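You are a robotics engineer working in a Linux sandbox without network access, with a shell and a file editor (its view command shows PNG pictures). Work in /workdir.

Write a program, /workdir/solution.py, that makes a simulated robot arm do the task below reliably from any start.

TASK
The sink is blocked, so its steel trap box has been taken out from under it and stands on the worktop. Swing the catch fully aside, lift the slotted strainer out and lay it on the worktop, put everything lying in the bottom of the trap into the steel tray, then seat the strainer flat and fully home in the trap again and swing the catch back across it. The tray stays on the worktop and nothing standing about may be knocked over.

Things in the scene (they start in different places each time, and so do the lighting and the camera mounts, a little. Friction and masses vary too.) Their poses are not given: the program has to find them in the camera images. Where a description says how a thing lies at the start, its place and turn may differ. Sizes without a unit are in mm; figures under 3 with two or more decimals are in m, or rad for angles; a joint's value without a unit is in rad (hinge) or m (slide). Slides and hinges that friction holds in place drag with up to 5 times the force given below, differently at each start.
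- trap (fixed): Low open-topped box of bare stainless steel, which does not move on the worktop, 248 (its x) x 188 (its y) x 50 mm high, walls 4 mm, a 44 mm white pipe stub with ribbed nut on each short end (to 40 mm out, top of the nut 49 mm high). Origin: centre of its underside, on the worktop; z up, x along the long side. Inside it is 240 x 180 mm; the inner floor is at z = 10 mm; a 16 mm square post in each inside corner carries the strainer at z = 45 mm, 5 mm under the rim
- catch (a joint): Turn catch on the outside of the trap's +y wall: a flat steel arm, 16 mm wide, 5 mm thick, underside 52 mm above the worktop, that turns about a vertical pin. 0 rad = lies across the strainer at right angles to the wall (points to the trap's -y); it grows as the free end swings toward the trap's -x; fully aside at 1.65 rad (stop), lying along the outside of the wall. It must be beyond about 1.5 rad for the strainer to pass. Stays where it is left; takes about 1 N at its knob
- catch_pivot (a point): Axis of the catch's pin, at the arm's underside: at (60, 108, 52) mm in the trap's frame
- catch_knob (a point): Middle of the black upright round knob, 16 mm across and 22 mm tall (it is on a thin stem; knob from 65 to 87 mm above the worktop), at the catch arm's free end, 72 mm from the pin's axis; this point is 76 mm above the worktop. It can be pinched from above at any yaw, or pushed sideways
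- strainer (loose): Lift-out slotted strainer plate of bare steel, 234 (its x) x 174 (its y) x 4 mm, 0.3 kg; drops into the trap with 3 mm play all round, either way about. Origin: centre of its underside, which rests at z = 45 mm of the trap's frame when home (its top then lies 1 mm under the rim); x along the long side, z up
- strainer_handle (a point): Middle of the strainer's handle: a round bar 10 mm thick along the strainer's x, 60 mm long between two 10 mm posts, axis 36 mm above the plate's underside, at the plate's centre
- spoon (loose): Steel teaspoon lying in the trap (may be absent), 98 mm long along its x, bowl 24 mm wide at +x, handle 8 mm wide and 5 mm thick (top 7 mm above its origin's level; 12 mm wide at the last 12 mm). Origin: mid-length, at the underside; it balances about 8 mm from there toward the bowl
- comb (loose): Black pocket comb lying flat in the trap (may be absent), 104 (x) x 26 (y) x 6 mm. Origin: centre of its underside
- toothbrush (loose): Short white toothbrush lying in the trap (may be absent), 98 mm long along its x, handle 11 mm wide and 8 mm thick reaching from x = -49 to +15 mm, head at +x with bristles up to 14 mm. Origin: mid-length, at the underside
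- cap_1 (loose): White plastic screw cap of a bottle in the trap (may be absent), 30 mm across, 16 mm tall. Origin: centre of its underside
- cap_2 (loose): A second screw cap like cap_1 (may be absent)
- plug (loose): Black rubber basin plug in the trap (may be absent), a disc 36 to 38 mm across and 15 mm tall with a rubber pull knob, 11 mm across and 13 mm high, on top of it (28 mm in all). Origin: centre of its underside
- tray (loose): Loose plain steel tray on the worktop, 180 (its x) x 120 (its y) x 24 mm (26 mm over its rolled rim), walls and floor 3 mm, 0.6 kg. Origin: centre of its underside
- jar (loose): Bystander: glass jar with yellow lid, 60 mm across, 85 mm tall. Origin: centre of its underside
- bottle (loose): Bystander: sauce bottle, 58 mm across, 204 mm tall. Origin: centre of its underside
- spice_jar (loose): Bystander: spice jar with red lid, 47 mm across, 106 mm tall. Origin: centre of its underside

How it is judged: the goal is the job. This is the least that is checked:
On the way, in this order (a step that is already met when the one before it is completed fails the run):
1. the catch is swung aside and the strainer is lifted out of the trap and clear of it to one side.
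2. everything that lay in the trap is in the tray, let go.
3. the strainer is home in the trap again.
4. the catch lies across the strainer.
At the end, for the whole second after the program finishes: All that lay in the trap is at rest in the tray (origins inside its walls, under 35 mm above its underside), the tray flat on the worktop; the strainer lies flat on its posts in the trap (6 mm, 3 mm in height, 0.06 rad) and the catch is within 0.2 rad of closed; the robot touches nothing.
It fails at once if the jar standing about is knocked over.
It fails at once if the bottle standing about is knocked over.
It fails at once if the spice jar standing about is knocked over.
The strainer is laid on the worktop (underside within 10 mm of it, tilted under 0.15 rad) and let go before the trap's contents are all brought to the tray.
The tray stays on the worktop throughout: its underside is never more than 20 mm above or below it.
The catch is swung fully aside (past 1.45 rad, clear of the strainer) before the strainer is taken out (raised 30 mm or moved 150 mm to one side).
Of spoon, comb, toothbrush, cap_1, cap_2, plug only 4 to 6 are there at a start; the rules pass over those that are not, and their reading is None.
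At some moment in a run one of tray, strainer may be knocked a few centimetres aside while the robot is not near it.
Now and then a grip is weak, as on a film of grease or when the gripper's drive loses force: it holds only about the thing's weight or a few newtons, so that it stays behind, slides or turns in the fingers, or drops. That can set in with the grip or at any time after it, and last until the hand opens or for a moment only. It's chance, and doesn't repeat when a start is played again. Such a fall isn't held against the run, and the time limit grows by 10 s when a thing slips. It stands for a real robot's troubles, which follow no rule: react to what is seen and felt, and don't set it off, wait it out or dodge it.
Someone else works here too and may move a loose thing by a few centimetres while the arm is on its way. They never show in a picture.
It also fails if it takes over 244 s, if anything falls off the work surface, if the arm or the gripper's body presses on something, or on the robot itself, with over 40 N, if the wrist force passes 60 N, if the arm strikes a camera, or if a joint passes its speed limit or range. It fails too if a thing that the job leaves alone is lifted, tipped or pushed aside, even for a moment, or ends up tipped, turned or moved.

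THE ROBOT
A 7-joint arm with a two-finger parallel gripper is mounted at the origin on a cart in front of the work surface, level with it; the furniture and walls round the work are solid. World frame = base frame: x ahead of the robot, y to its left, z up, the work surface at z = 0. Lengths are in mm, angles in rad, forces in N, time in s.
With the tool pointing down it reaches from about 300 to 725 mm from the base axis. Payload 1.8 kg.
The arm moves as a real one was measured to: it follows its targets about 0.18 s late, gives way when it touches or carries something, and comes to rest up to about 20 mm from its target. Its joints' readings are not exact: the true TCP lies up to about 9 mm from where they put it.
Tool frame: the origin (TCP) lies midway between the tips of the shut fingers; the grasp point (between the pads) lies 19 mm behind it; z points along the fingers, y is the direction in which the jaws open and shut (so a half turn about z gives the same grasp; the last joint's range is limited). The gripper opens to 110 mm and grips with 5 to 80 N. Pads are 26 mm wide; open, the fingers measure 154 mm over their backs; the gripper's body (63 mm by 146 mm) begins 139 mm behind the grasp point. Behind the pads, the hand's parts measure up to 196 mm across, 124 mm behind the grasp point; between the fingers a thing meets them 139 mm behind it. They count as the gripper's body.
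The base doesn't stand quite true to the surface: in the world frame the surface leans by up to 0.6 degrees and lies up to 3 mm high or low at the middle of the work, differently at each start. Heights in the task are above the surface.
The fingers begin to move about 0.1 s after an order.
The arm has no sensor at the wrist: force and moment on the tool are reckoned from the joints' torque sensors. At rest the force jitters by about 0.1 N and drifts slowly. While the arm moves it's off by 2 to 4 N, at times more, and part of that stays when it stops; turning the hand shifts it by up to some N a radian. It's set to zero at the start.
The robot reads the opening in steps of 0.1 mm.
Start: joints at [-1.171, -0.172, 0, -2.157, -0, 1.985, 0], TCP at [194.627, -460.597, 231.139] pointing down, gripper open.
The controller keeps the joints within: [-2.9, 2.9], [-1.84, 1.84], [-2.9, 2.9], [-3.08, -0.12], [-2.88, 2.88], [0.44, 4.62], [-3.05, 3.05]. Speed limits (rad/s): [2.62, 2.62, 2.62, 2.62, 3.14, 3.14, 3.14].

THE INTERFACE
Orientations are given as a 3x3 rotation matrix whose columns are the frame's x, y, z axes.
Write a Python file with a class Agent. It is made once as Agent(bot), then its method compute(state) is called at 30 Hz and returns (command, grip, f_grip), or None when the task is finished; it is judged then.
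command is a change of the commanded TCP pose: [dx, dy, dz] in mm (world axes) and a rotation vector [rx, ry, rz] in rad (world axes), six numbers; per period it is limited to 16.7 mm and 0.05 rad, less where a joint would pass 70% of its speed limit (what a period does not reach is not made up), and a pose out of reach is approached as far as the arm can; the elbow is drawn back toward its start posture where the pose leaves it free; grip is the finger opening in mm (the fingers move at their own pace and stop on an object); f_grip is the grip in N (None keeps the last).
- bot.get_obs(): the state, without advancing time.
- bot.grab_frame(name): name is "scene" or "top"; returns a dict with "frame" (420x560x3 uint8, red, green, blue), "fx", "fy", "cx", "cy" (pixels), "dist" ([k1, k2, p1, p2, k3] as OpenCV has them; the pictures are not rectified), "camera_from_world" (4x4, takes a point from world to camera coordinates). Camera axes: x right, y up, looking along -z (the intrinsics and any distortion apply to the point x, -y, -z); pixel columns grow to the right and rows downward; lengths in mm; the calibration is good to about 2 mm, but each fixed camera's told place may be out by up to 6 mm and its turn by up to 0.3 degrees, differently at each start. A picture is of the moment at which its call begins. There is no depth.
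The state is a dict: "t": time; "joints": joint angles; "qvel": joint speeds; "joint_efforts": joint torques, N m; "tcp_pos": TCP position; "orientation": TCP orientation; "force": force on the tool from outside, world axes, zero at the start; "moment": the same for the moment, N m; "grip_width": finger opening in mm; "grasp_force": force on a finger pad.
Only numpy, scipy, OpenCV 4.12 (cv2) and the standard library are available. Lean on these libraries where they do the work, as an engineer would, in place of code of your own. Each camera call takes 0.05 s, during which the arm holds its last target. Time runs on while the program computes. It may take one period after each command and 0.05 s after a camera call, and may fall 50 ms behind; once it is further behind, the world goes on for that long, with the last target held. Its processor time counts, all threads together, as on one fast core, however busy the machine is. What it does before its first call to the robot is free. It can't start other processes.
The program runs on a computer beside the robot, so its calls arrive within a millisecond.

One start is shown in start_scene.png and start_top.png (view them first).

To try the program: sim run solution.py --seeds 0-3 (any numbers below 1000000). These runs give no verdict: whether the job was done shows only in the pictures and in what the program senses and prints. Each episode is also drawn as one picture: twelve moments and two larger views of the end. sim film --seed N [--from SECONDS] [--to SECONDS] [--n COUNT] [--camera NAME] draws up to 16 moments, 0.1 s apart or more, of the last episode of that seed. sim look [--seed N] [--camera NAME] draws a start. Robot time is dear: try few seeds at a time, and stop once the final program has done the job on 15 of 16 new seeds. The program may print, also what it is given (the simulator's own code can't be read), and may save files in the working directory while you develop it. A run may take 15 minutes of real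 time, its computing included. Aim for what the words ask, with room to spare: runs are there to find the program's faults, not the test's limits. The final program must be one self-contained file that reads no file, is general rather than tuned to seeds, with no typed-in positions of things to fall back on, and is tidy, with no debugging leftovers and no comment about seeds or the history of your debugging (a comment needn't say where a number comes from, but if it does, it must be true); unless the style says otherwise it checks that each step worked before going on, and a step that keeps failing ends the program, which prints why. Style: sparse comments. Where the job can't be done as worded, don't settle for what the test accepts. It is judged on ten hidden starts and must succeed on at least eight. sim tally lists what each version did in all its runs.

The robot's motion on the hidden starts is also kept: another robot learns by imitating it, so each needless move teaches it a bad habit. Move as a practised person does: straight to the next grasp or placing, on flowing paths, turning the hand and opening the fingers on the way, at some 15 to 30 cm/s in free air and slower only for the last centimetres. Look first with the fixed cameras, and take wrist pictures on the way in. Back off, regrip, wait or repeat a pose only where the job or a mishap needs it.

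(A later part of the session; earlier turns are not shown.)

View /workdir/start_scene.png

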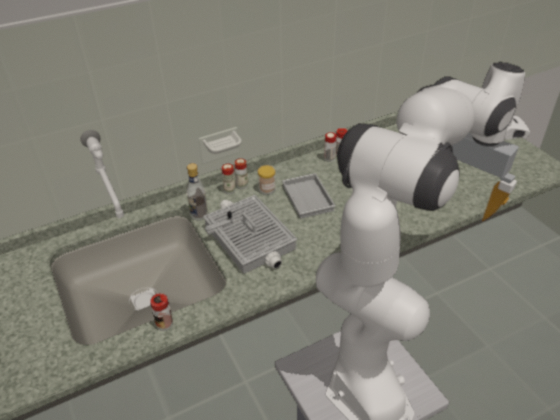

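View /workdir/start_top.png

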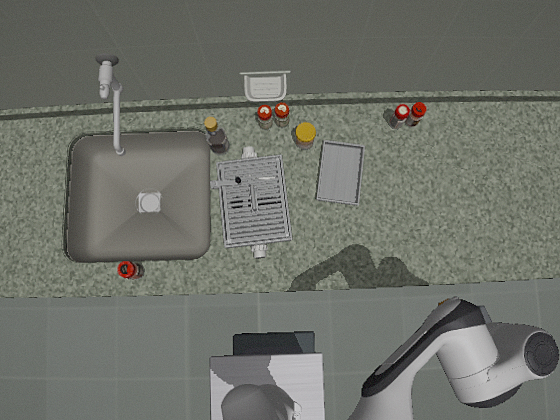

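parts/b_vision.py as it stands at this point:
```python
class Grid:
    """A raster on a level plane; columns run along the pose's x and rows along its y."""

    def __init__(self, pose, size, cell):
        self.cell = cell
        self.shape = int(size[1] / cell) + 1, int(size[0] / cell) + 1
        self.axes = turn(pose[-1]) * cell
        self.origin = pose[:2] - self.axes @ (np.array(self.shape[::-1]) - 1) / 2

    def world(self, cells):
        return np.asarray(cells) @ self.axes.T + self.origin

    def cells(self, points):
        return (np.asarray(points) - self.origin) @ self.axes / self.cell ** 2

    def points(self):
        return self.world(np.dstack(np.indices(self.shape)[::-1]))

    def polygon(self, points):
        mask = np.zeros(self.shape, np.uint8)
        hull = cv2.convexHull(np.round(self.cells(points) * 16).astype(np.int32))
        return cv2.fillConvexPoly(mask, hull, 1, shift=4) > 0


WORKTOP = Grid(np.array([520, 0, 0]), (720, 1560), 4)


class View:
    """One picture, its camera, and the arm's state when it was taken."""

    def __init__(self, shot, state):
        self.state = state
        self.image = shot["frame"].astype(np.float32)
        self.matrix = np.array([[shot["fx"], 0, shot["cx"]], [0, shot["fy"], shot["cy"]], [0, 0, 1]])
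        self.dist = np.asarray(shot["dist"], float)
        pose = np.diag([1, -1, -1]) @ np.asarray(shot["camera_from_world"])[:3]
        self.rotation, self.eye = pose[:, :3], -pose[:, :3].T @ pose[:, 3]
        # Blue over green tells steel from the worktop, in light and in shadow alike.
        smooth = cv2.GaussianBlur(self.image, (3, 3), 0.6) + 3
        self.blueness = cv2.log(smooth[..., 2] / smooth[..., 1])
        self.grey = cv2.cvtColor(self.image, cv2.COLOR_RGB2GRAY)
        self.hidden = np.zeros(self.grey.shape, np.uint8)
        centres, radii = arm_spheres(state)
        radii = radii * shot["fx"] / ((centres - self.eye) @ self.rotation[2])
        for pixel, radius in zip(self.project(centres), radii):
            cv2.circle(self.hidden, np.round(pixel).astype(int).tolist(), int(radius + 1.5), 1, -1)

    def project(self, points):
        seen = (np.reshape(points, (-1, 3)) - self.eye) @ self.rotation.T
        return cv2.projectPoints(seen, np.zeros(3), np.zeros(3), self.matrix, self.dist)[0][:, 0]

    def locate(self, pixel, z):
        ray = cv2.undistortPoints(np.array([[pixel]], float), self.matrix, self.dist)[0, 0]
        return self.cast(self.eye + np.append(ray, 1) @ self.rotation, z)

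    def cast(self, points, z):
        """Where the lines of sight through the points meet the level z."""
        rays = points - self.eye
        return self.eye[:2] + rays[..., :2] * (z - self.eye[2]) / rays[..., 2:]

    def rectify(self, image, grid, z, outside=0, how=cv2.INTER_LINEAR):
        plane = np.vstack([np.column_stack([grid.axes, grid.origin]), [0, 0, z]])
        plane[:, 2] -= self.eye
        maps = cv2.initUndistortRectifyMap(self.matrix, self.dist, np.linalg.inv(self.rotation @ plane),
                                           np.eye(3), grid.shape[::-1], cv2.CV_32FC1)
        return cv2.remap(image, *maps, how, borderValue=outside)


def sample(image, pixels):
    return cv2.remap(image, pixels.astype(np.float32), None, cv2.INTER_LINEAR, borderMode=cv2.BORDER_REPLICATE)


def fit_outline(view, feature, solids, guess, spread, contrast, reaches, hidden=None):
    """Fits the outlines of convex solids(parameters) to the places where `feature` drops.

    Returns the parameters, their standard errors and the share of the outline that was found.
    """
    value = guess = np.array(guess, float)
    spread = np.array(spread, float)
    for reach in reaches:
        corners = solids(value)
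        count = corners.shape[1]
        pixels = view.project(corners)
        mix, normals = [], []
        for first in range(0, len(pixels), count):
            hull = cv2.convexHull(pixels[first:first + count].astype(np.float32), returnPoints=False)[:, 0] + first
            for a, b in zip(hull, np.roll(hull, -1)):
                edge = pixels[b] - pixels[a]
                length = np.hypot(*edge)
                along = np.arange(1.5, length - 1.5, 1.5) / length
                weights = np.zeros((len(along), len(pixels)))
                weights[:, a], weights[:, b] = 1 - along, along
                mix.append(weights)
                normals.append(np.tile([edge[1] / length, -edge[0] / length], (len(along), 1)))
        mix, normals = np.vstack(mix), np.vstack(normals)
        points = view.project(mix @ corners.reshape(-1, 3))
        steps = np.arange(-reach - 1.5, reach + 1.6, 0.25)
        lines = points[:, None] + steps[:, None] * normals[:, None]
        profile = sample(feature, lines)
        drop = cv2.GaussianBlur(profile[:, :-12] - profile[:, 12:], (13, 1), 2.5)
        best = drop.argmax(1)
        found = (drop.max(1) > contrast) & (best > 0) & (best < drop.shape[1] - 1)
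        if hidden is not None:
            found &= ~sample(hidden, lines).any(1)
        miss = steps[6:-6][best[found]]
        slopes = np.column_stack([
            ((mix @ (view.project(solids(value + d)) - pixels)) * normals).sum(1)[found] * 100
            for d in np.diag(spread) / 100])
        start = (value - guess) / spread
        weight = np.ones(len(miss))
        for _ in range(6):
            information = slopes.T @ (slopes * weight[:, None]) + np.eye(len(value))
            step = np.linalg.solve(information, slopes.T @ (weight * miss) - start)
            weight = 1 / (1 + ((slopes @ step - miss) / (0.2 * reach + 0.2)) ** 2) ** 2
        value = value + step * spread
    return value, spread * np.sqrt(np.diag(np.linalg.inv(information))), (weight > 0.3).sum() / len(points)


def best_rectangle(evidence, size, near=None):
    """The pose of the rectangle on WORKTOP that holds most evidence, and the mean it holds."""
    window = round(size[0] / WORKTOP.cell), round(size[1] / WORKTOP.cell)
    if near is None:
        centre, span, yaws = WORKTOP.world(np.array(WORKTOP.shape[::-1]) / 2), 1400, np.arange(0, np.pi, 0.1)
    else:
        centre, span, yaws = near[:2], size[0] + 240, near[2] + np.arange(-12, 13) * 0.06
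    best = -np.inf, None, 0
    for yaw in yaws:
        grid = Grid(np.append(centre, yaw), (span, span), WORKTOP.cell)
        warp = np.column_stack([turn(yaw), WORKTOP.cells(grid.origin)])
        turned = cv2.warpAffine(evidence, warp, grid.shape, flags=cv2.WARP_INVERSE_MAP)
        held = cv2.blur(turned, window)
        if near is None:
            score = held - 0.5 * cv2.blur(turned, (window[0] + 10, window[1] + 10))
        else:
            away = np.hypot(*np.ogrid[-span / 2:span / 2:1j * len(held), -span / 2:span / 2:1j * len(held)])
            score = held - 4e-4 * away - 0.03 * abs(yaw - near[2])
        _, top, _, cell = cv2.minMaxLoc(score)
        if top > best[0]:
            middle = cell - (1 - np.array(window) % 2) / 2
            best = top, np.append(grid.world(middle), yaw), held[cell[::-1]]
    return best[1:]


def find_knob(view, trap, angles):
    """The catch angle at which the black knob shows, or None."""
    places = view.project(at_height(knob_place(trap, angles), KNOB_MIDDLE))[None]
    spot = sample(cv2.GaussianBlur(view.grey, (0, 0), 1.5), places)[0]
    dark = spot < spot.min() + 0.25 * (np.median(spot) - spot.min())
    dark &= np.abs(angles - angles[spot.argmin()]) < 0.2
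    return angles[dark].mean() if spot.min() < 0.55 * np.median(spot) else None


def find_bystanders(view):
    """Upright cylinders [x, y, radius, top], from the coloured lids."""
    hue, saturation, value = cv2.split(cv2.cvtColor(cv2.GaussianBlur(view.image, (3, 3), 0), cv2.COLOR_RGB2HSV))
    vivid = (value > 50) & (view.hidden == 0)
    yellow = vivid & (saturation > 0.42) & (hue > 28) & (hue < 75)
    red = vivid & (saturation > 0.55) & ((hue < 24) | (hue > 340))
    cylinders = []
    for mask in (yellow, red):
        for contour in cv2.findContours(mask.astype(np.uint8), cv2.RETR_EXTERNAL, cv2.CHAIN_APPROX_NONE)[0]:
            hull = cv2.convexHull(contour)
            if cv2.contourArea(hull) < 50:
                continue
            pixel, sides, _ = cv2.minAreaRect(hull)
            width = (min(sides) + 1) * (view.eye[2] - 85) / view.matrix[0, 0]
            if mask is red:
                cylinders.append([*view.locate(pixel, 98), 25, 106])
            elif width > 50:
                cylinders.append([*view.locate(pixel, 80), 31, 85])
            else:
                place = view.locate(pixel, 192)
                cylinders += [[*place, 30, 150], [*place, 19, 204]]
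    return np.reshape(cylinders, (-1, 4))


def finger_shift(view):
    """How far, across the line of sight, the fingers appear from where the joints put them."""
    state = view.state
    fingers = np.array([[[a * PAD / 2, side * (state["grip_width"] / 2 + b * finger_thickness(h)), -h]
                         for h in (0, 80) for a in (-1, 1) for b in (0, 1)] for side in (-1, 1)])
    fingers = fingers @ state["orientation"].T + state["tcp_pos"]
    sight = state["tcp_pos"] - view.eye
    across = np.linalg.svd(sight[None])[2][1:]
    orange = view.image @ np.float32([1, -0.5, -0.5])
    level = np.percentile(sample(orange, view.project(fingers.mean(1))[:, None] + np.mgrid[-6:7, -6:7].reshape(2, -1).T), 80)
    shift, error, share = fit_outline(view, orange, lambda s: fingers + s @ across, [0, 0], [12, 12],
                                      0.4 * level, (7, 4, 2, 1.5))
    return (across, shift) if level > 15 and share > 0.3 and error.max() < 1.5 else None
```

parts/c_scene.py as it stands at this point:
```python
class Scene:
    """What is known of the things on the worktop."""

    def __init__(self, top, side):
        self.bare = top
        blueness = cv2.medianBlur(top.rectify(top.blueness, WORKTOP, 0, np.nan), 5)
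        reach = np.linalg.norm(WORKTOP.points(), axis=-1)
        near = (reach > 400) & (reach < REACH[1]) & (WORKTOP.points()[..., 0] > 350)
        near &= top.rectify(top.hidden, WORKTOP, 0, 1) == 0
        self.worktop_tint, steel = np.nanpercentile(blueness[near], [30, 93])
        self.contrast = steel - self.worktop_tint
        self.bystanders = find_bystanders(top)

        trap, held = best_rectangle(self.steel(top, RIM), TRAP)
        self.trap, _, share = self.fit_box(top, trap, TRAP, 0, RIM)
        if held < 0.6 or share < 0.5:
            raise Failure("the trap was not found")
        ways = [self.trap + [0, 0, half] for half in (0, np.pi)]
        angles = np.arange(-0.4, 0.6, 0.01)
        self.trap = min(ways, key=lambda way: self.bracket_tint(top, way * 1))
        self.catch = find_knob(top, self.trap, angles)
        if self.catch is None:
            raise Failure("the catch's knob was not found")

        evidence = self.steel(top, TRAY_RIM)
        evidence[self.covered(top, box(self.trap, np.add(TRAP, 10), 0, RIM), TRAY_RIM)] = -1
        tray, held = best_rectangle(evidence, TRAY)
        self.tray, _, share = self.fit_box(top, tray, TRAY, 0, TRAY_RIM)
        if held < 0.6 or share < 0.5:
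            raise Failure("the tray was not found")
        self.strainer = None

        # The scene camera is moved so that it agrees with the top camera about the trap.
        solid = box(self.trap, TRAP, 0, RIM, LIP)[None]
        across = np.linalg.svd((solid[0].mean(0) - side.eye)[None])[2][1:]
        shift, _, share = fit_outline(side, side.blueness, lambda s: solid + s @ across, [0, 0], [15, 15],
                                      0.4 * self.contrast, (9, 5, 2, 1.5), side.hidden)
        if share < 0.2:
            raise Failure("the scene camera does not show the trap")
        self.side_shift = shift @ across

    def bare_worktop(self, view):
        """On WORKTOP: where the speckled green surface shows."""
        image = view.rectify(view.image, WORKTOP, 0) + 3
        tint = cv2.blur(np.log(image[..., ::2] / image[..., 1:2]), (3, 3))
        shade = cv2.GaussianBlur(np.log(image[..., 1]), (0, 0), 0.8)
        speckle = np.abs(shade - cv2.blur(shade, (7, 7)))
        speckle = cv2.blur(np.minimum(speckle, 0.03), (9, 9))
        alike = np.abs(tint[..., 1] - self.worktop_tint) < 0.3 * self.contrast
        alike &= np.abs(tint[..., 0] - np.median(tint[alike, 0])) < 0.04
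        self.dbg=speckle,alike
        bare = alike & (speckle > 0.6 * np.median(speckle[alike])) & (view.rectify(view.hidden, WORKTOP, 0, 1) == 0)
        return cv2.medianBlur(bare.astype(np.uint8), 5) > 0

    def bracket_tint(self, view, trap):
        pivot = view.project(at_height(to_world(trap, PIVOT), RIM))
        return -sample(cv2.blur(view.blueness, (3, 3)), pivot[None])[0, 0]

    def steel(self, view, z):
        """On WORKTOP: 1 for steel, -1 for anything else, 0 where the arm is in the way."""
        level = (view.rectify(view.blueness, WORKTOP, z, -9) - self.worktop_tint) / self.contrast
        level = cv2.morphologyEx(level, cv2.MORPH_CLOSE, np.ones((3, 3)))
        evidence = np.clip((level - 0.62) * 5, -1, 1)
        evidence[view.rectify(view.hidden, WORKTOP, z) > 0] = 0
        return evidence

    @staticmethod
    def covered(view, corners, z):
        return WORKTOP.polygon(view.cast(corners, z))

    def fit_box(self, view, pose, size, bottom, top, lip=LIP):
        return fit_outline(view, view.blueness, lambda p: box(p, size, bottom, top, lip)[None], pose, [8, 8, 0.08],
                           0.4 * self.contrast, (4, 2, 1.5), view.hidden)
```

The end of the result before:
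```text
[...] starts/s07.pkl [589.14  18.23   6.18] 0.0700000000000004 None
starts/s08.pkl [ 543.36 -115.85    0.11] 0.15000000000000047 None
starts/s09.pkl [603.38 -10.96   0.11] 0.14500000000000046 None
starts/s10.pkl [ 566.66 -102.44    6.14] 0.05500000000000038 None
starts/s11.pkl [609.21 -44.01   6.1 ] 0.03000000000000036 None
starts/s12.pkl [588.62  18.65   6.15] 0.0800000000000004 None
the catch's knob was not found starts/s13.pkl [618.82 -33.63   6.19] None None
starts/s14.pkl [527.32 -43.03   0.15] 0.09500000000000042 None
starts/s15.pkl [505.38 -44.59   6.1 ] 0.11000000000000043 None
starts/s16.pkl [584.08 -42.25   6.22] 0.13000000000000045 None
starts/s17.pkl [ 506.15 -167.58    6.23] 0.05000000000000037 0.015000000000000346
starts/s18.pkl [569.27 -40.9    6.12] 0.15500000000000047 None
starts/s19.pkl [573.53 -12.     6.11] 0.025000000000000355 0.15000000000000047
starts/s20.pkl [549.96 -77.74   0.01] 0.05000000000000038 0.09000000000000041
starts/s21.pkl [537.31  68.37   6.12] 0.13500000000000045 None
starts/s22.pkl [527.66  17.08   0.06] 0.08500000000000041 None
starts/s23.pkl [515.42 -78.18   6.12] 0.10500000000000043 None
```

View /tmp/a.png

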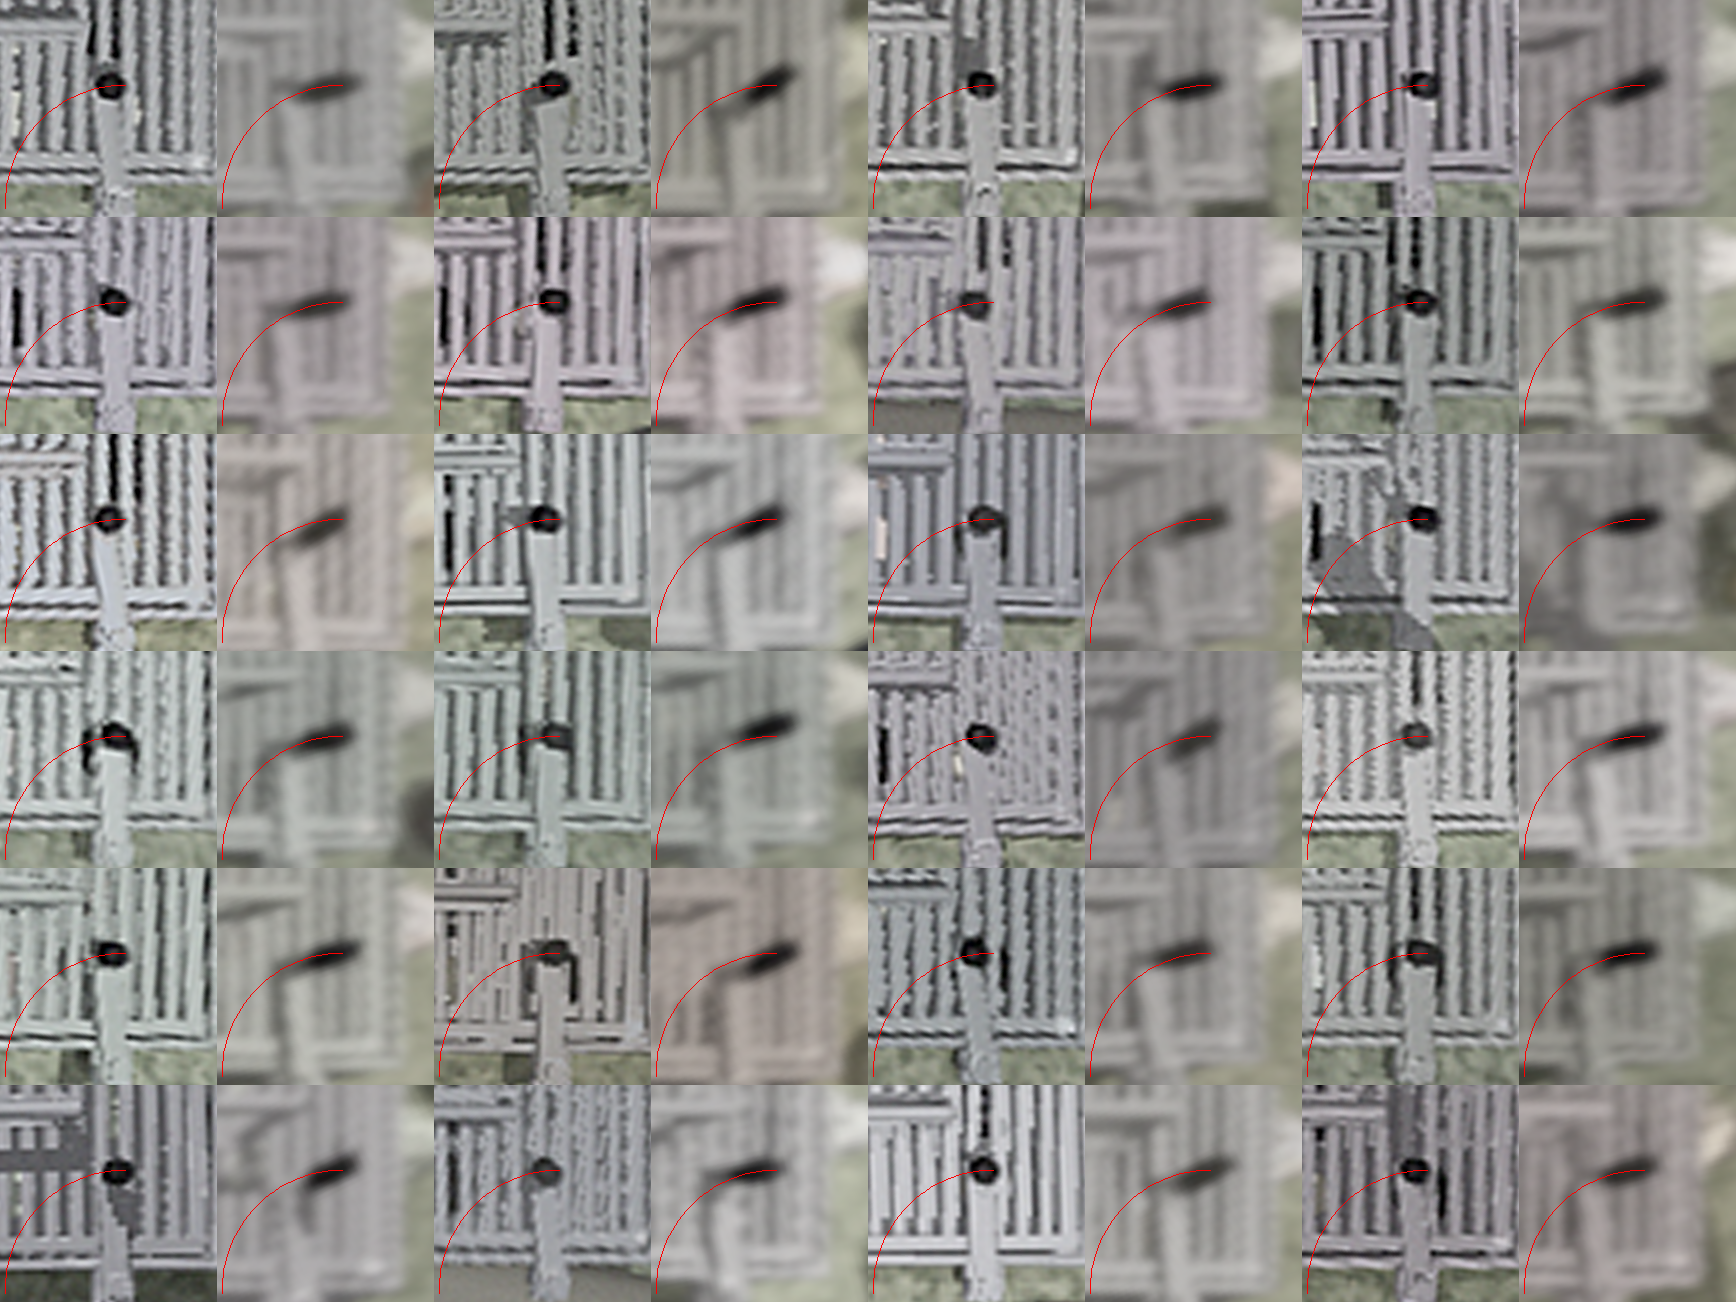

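```bash
cd /workdir; cat > ed.py <<'E'
def sub(f,a,b):
    f={'a':'parts/a_geometry.py','b':'parts/b_vision.py','c':'parts/c_scene.py','d':'parts/d_arm.py','e':'parts/e_agent.py','i':'parts/b_witems.py'}.get(f,f)
    s=open(f).read(); assert s.count(a)==1,(s.count(a),a); open(f,'w').write(s.replace(a,b))
E
python3 - <<'E'
from ed import sub
sub('b','(0.2 * reach + 0.2)','(0.2 * reach + 0.4)')
sub('b','''def find_knob(view, trap, angles):
    """The catch angle at which the black knob shows, or None."""
''','''def find_knob(view, trap):
    """The catch angle at which the black knob shows, or None."""
    angles = np.arange(-0.3, 1.95, 0.01)
''')
sub('b','''    spot = sample(cv2.GaussianBlur(view.grey, (0, 0), 1.5), places)[0]
    dark = spot < spot.min() + 0.25 * (np.median(spot) - spot.min())
    dark &= np.abs(angles - angles[spot.argmin()]) < 0.2
    return angles[dark].mean() if spot.min() < 0.55 * np.median(spot) else None
''','''    brightest = cv2.GaussianBlur(view.image.max(-1), (0, 0), 1.2)
    spot = sample(brightest, places)[0]
    usual = np.percentile(spot, 70)
    dark = (spot < 0.7 * spot.min() + 0.3 * usual) & (np.abs(angles - angles[spot.argmin()]) < 0.25)
    return angles[dark].mean() if spot.min() < 0.7 * usual else None
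''')
sub('c','''        angles = np.arange(-0.4, 0.6, 0.01)
        self.trap = min(ways, key=lambda way: self.bracket_tint(top, way * 1))
        self.catch = find_knob(top, self.trap, angles)
''','''        steel = self.steel(top, RIM)
        self.trap = max(ways, key=lambda way: steel[WORKTOP.polygon(to_world(way, PIVOT + POSTS / 20))].mean())
        self.catch = find_knob(top, self.trap)
''')
sub('c','''    def bracket_tint(self, view, trap):
        pivot = view.project(at_height(to_world(trap, PIVOT), RIM))
        return -sample(cv2.blur(view.blueness, (3, 3)), pivot[None])[0, 0]

''','')
s=open('parts/c_scene.py').read().replace('share < 0.5','share < 0.35');open('parts/c_scene.py','w').write(s)
E
python3 t1.py | sed 's/np.float64//g'
```

View /tmp/a.png

View /tmp/b.png

View /tmp/c.png

```text
s00 [ 543.18 -119.61    6.08] [ 576.52 -337.09    2.91] 0.13 [-8.31 -4.59 -5.56] 0.132 8 0.014 0.119 [(0.81), (0.99)] [248.82 189.66] [180.76 121.31]
s01 [544.62 -59.43   0.18] [ 550.86 -449.74    1.56] 0.055 [ 2.66 -0.51  2.68] 0.138 8 0.015 0.115 [(0.97), (0.99)] [247.88 188.56] [179.21 120.24]
s02 [577.83 -43.13   6.12] [ 589.9  -309.68    1.97] 0.095 [-3.23  5.38 -5.46] 0.126 8 0.008 0.112 [(0.82), (0.91)] [248.   189.21] [180.3  121.97]
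s03 [594.76 -36.89   0.03] [ 501.87 -326.58    2.13] 0.03 [4.04 6.06 1.35] 0.143 8 0.008 0.117 [(0.92), (0.99)] [246.86 188.21] [180.26 120.75]
s04 [554.62 -33.52   6.11] [ 536.41 -308.33    0.31] 0.1 [6.52 1.19 5.45] 0.165 8 0.009 0.114 [(0.87), (1.0)] [247.   187.68] [180.15 119.52]
s05 [613.87 -29.47   6.19] [ 552.44 -431.69    0.  ] 0.03 [7.08 5.07 4.81] 0.168 8 0.006 0.113 [(0.71), (0.89)] [245.27 187.52] [178.79 118.4 ]
s06 [568.65  43.25   6.24] [ 561.49 -293.96    2.79] 0.17 [8.58 4.81 6.06] 0.123 8 0.008 0.115 [(0.69), (0.92)] [249.05 190.1 ] [181.57 121.93]
s07 [589.15  18.23   6.18] [ 526.54 -311.88    1.53] 0.06 [-4.88 -1.47 -4.33] 0.113 8 0.010 0.110 [(0.84), (0.98)] [247.93 188.8 ] [180.04 120.64]
s08 [ 543.37 -115.85    0.11] [ 584.34 -364.75    2.24] 0.15 [ 6.63 -2.22  7.35] 0.175 8 0.008 0.107 [(0.92), (0.99)] [247.46 188.51] [179.51 121.58]
s09 [603.42 -11.     0.11] [ 506.6  -421.37    2.42] 0.14 [-4.39  0.67 -4.64] 0.127 8 0.008 0.118 [(0.85), (0.98)] [246.73 188.28] [179.59 121.18]
s10 [ 566.68 -102.42    6.14] [ 530.85 -365.72    1.87] 0.05 [ 0.97 -1.62  1.74] 0.154 8 0.012 0.144 [(0.86), (1.0)] [247.16 188.83] [179.5  120.73]
s11 [609.27 -44.03   6.1 ] [ 484.49 -273.72    1.38] 0.035 [ 0.71  1.76 -0.1 ] 0.128 8 0.009 0.162 [(0.85), (1.0)] [246.6  188.26] [181.24 120.29]
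s12 [588.64  18.65   6.15] [ 517.47 -237.82    1.18] 0.108 [ 1.92 -7.6   4.94] 0.107 8 0.011 0.158 [(0.86), (1.0)] [247.18 188.55] [180.83 120.49]
s13 [618.84 -33.63   6.19] [ 622.34 -268.43    2.24] 0.069 [-0.84 -5.42  1.56] 0.095 8 0.008 0.161 [(0.8), (0.89)] [247.57 189.49] [181.11 121.88]
s14 [527.32 -43.03   0.15] [ 610.62 -322.37    2.83] 0.1 [2.35 1.08 1.72] 0.151 8 0.012 0.168 [(0.89), (0.89)] [247.65 188.76] [180.18 122.05]
s15 [505.38 -44.58   6.1 ] [ 568.93 -344.52    0.7 ] 0.105 [-5.51 -5.37 -2.76] 0.116 8 0.011 0.136 [(0.87), (0.99)] [248.11 188.58] [180.65 119.3 ]
s16 [584.1  -42.28   6.22] [ 515.18 -426.94    2.25] 0.13 [ 2.38  7.82 -1.08] 0.099 8 0.009 0.153 [(0.84), (0.91)] [248.03 189.01] [180.75 121.77]
s17 [ 506.17 -167.57    6.23] [ 548.14 -395.04    2.72] 0.055 [6.01 1.67 4.55] 0.145 8 0.008 0.111 [(0.93), (1.0)] [247.89 187.88] [179.64 120.7 ]
s18 [569.44 -40.93   6.12] [ 634.65 -305.46    1.29] 0.16 [-0.68 -7.45  2.64] 0.144 8 0.007 0.148 [(0.9), (1.0)] [246.51 188.27] [179.79 119.3 ]
s19 [573.51 -11.98   6.11] [ 524.62 -300.91    2.7 ] 0.025 [-4.49 -4.38 -2.58] 0.105 8 0.011 0.121 [(0.84), (0.98)] [246.7 188.3] [179.9  121.25]
s20 [549.97 -77.46   0.01] [ 529.84 -394.29    2.29] 0.055 [ 4.04 -1.62  4.73] 0.15 8 0.012 0.125 [(0.81), (0.65)] [249.55 189.71] [181.79 122.96]
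s21 [537.09  68.5    6.11] [ 585.46 -324.      1.72] 0.13 [ 4.39 -5.19  5.77] 0.128 8 0.013 0.187 [(0.69), (0.98)] [250.2  189.53] [181.05 121.5 ]
s22 [527.66  17.08   0.06] [ 515.45 -452.44    1.69] 0.085 [-8.65  1.14 -8.59] 0.136 8 0.014 0.185 [(0.87), (0.98)] [248.23 189.03] [179.87 121.37]
s23 [515.42 -78.2    6.12] [ 505.83 -333.17    1.21] 0.1 [ 0.78  1.58 -0.02] 0.179 8 0.013 0.188 [(0.88), (0.9)] [249.36 189.28] [182.22 120.51]
None 0.008373022079467773
None 0.0050127506256103516
[-3.21  7.16 -6.67] 0.005861043930053711
[-3.49  7.84 -7.33] 0.0049517154693603516
[-3.25  7.58 -6.97] 0.0061986446380615234
[-4.66  7.2  -7.79] 0.006638765335083008
[-2.74  5.91 -5.34] 0.006028890609741211
[-1.    5.11 -3.29] 0.0059473514556884766
[-2.86  6.41 -5.68] 0.0054285526275634766
None 0.005819559097290039
None 0.006737232208251953
```

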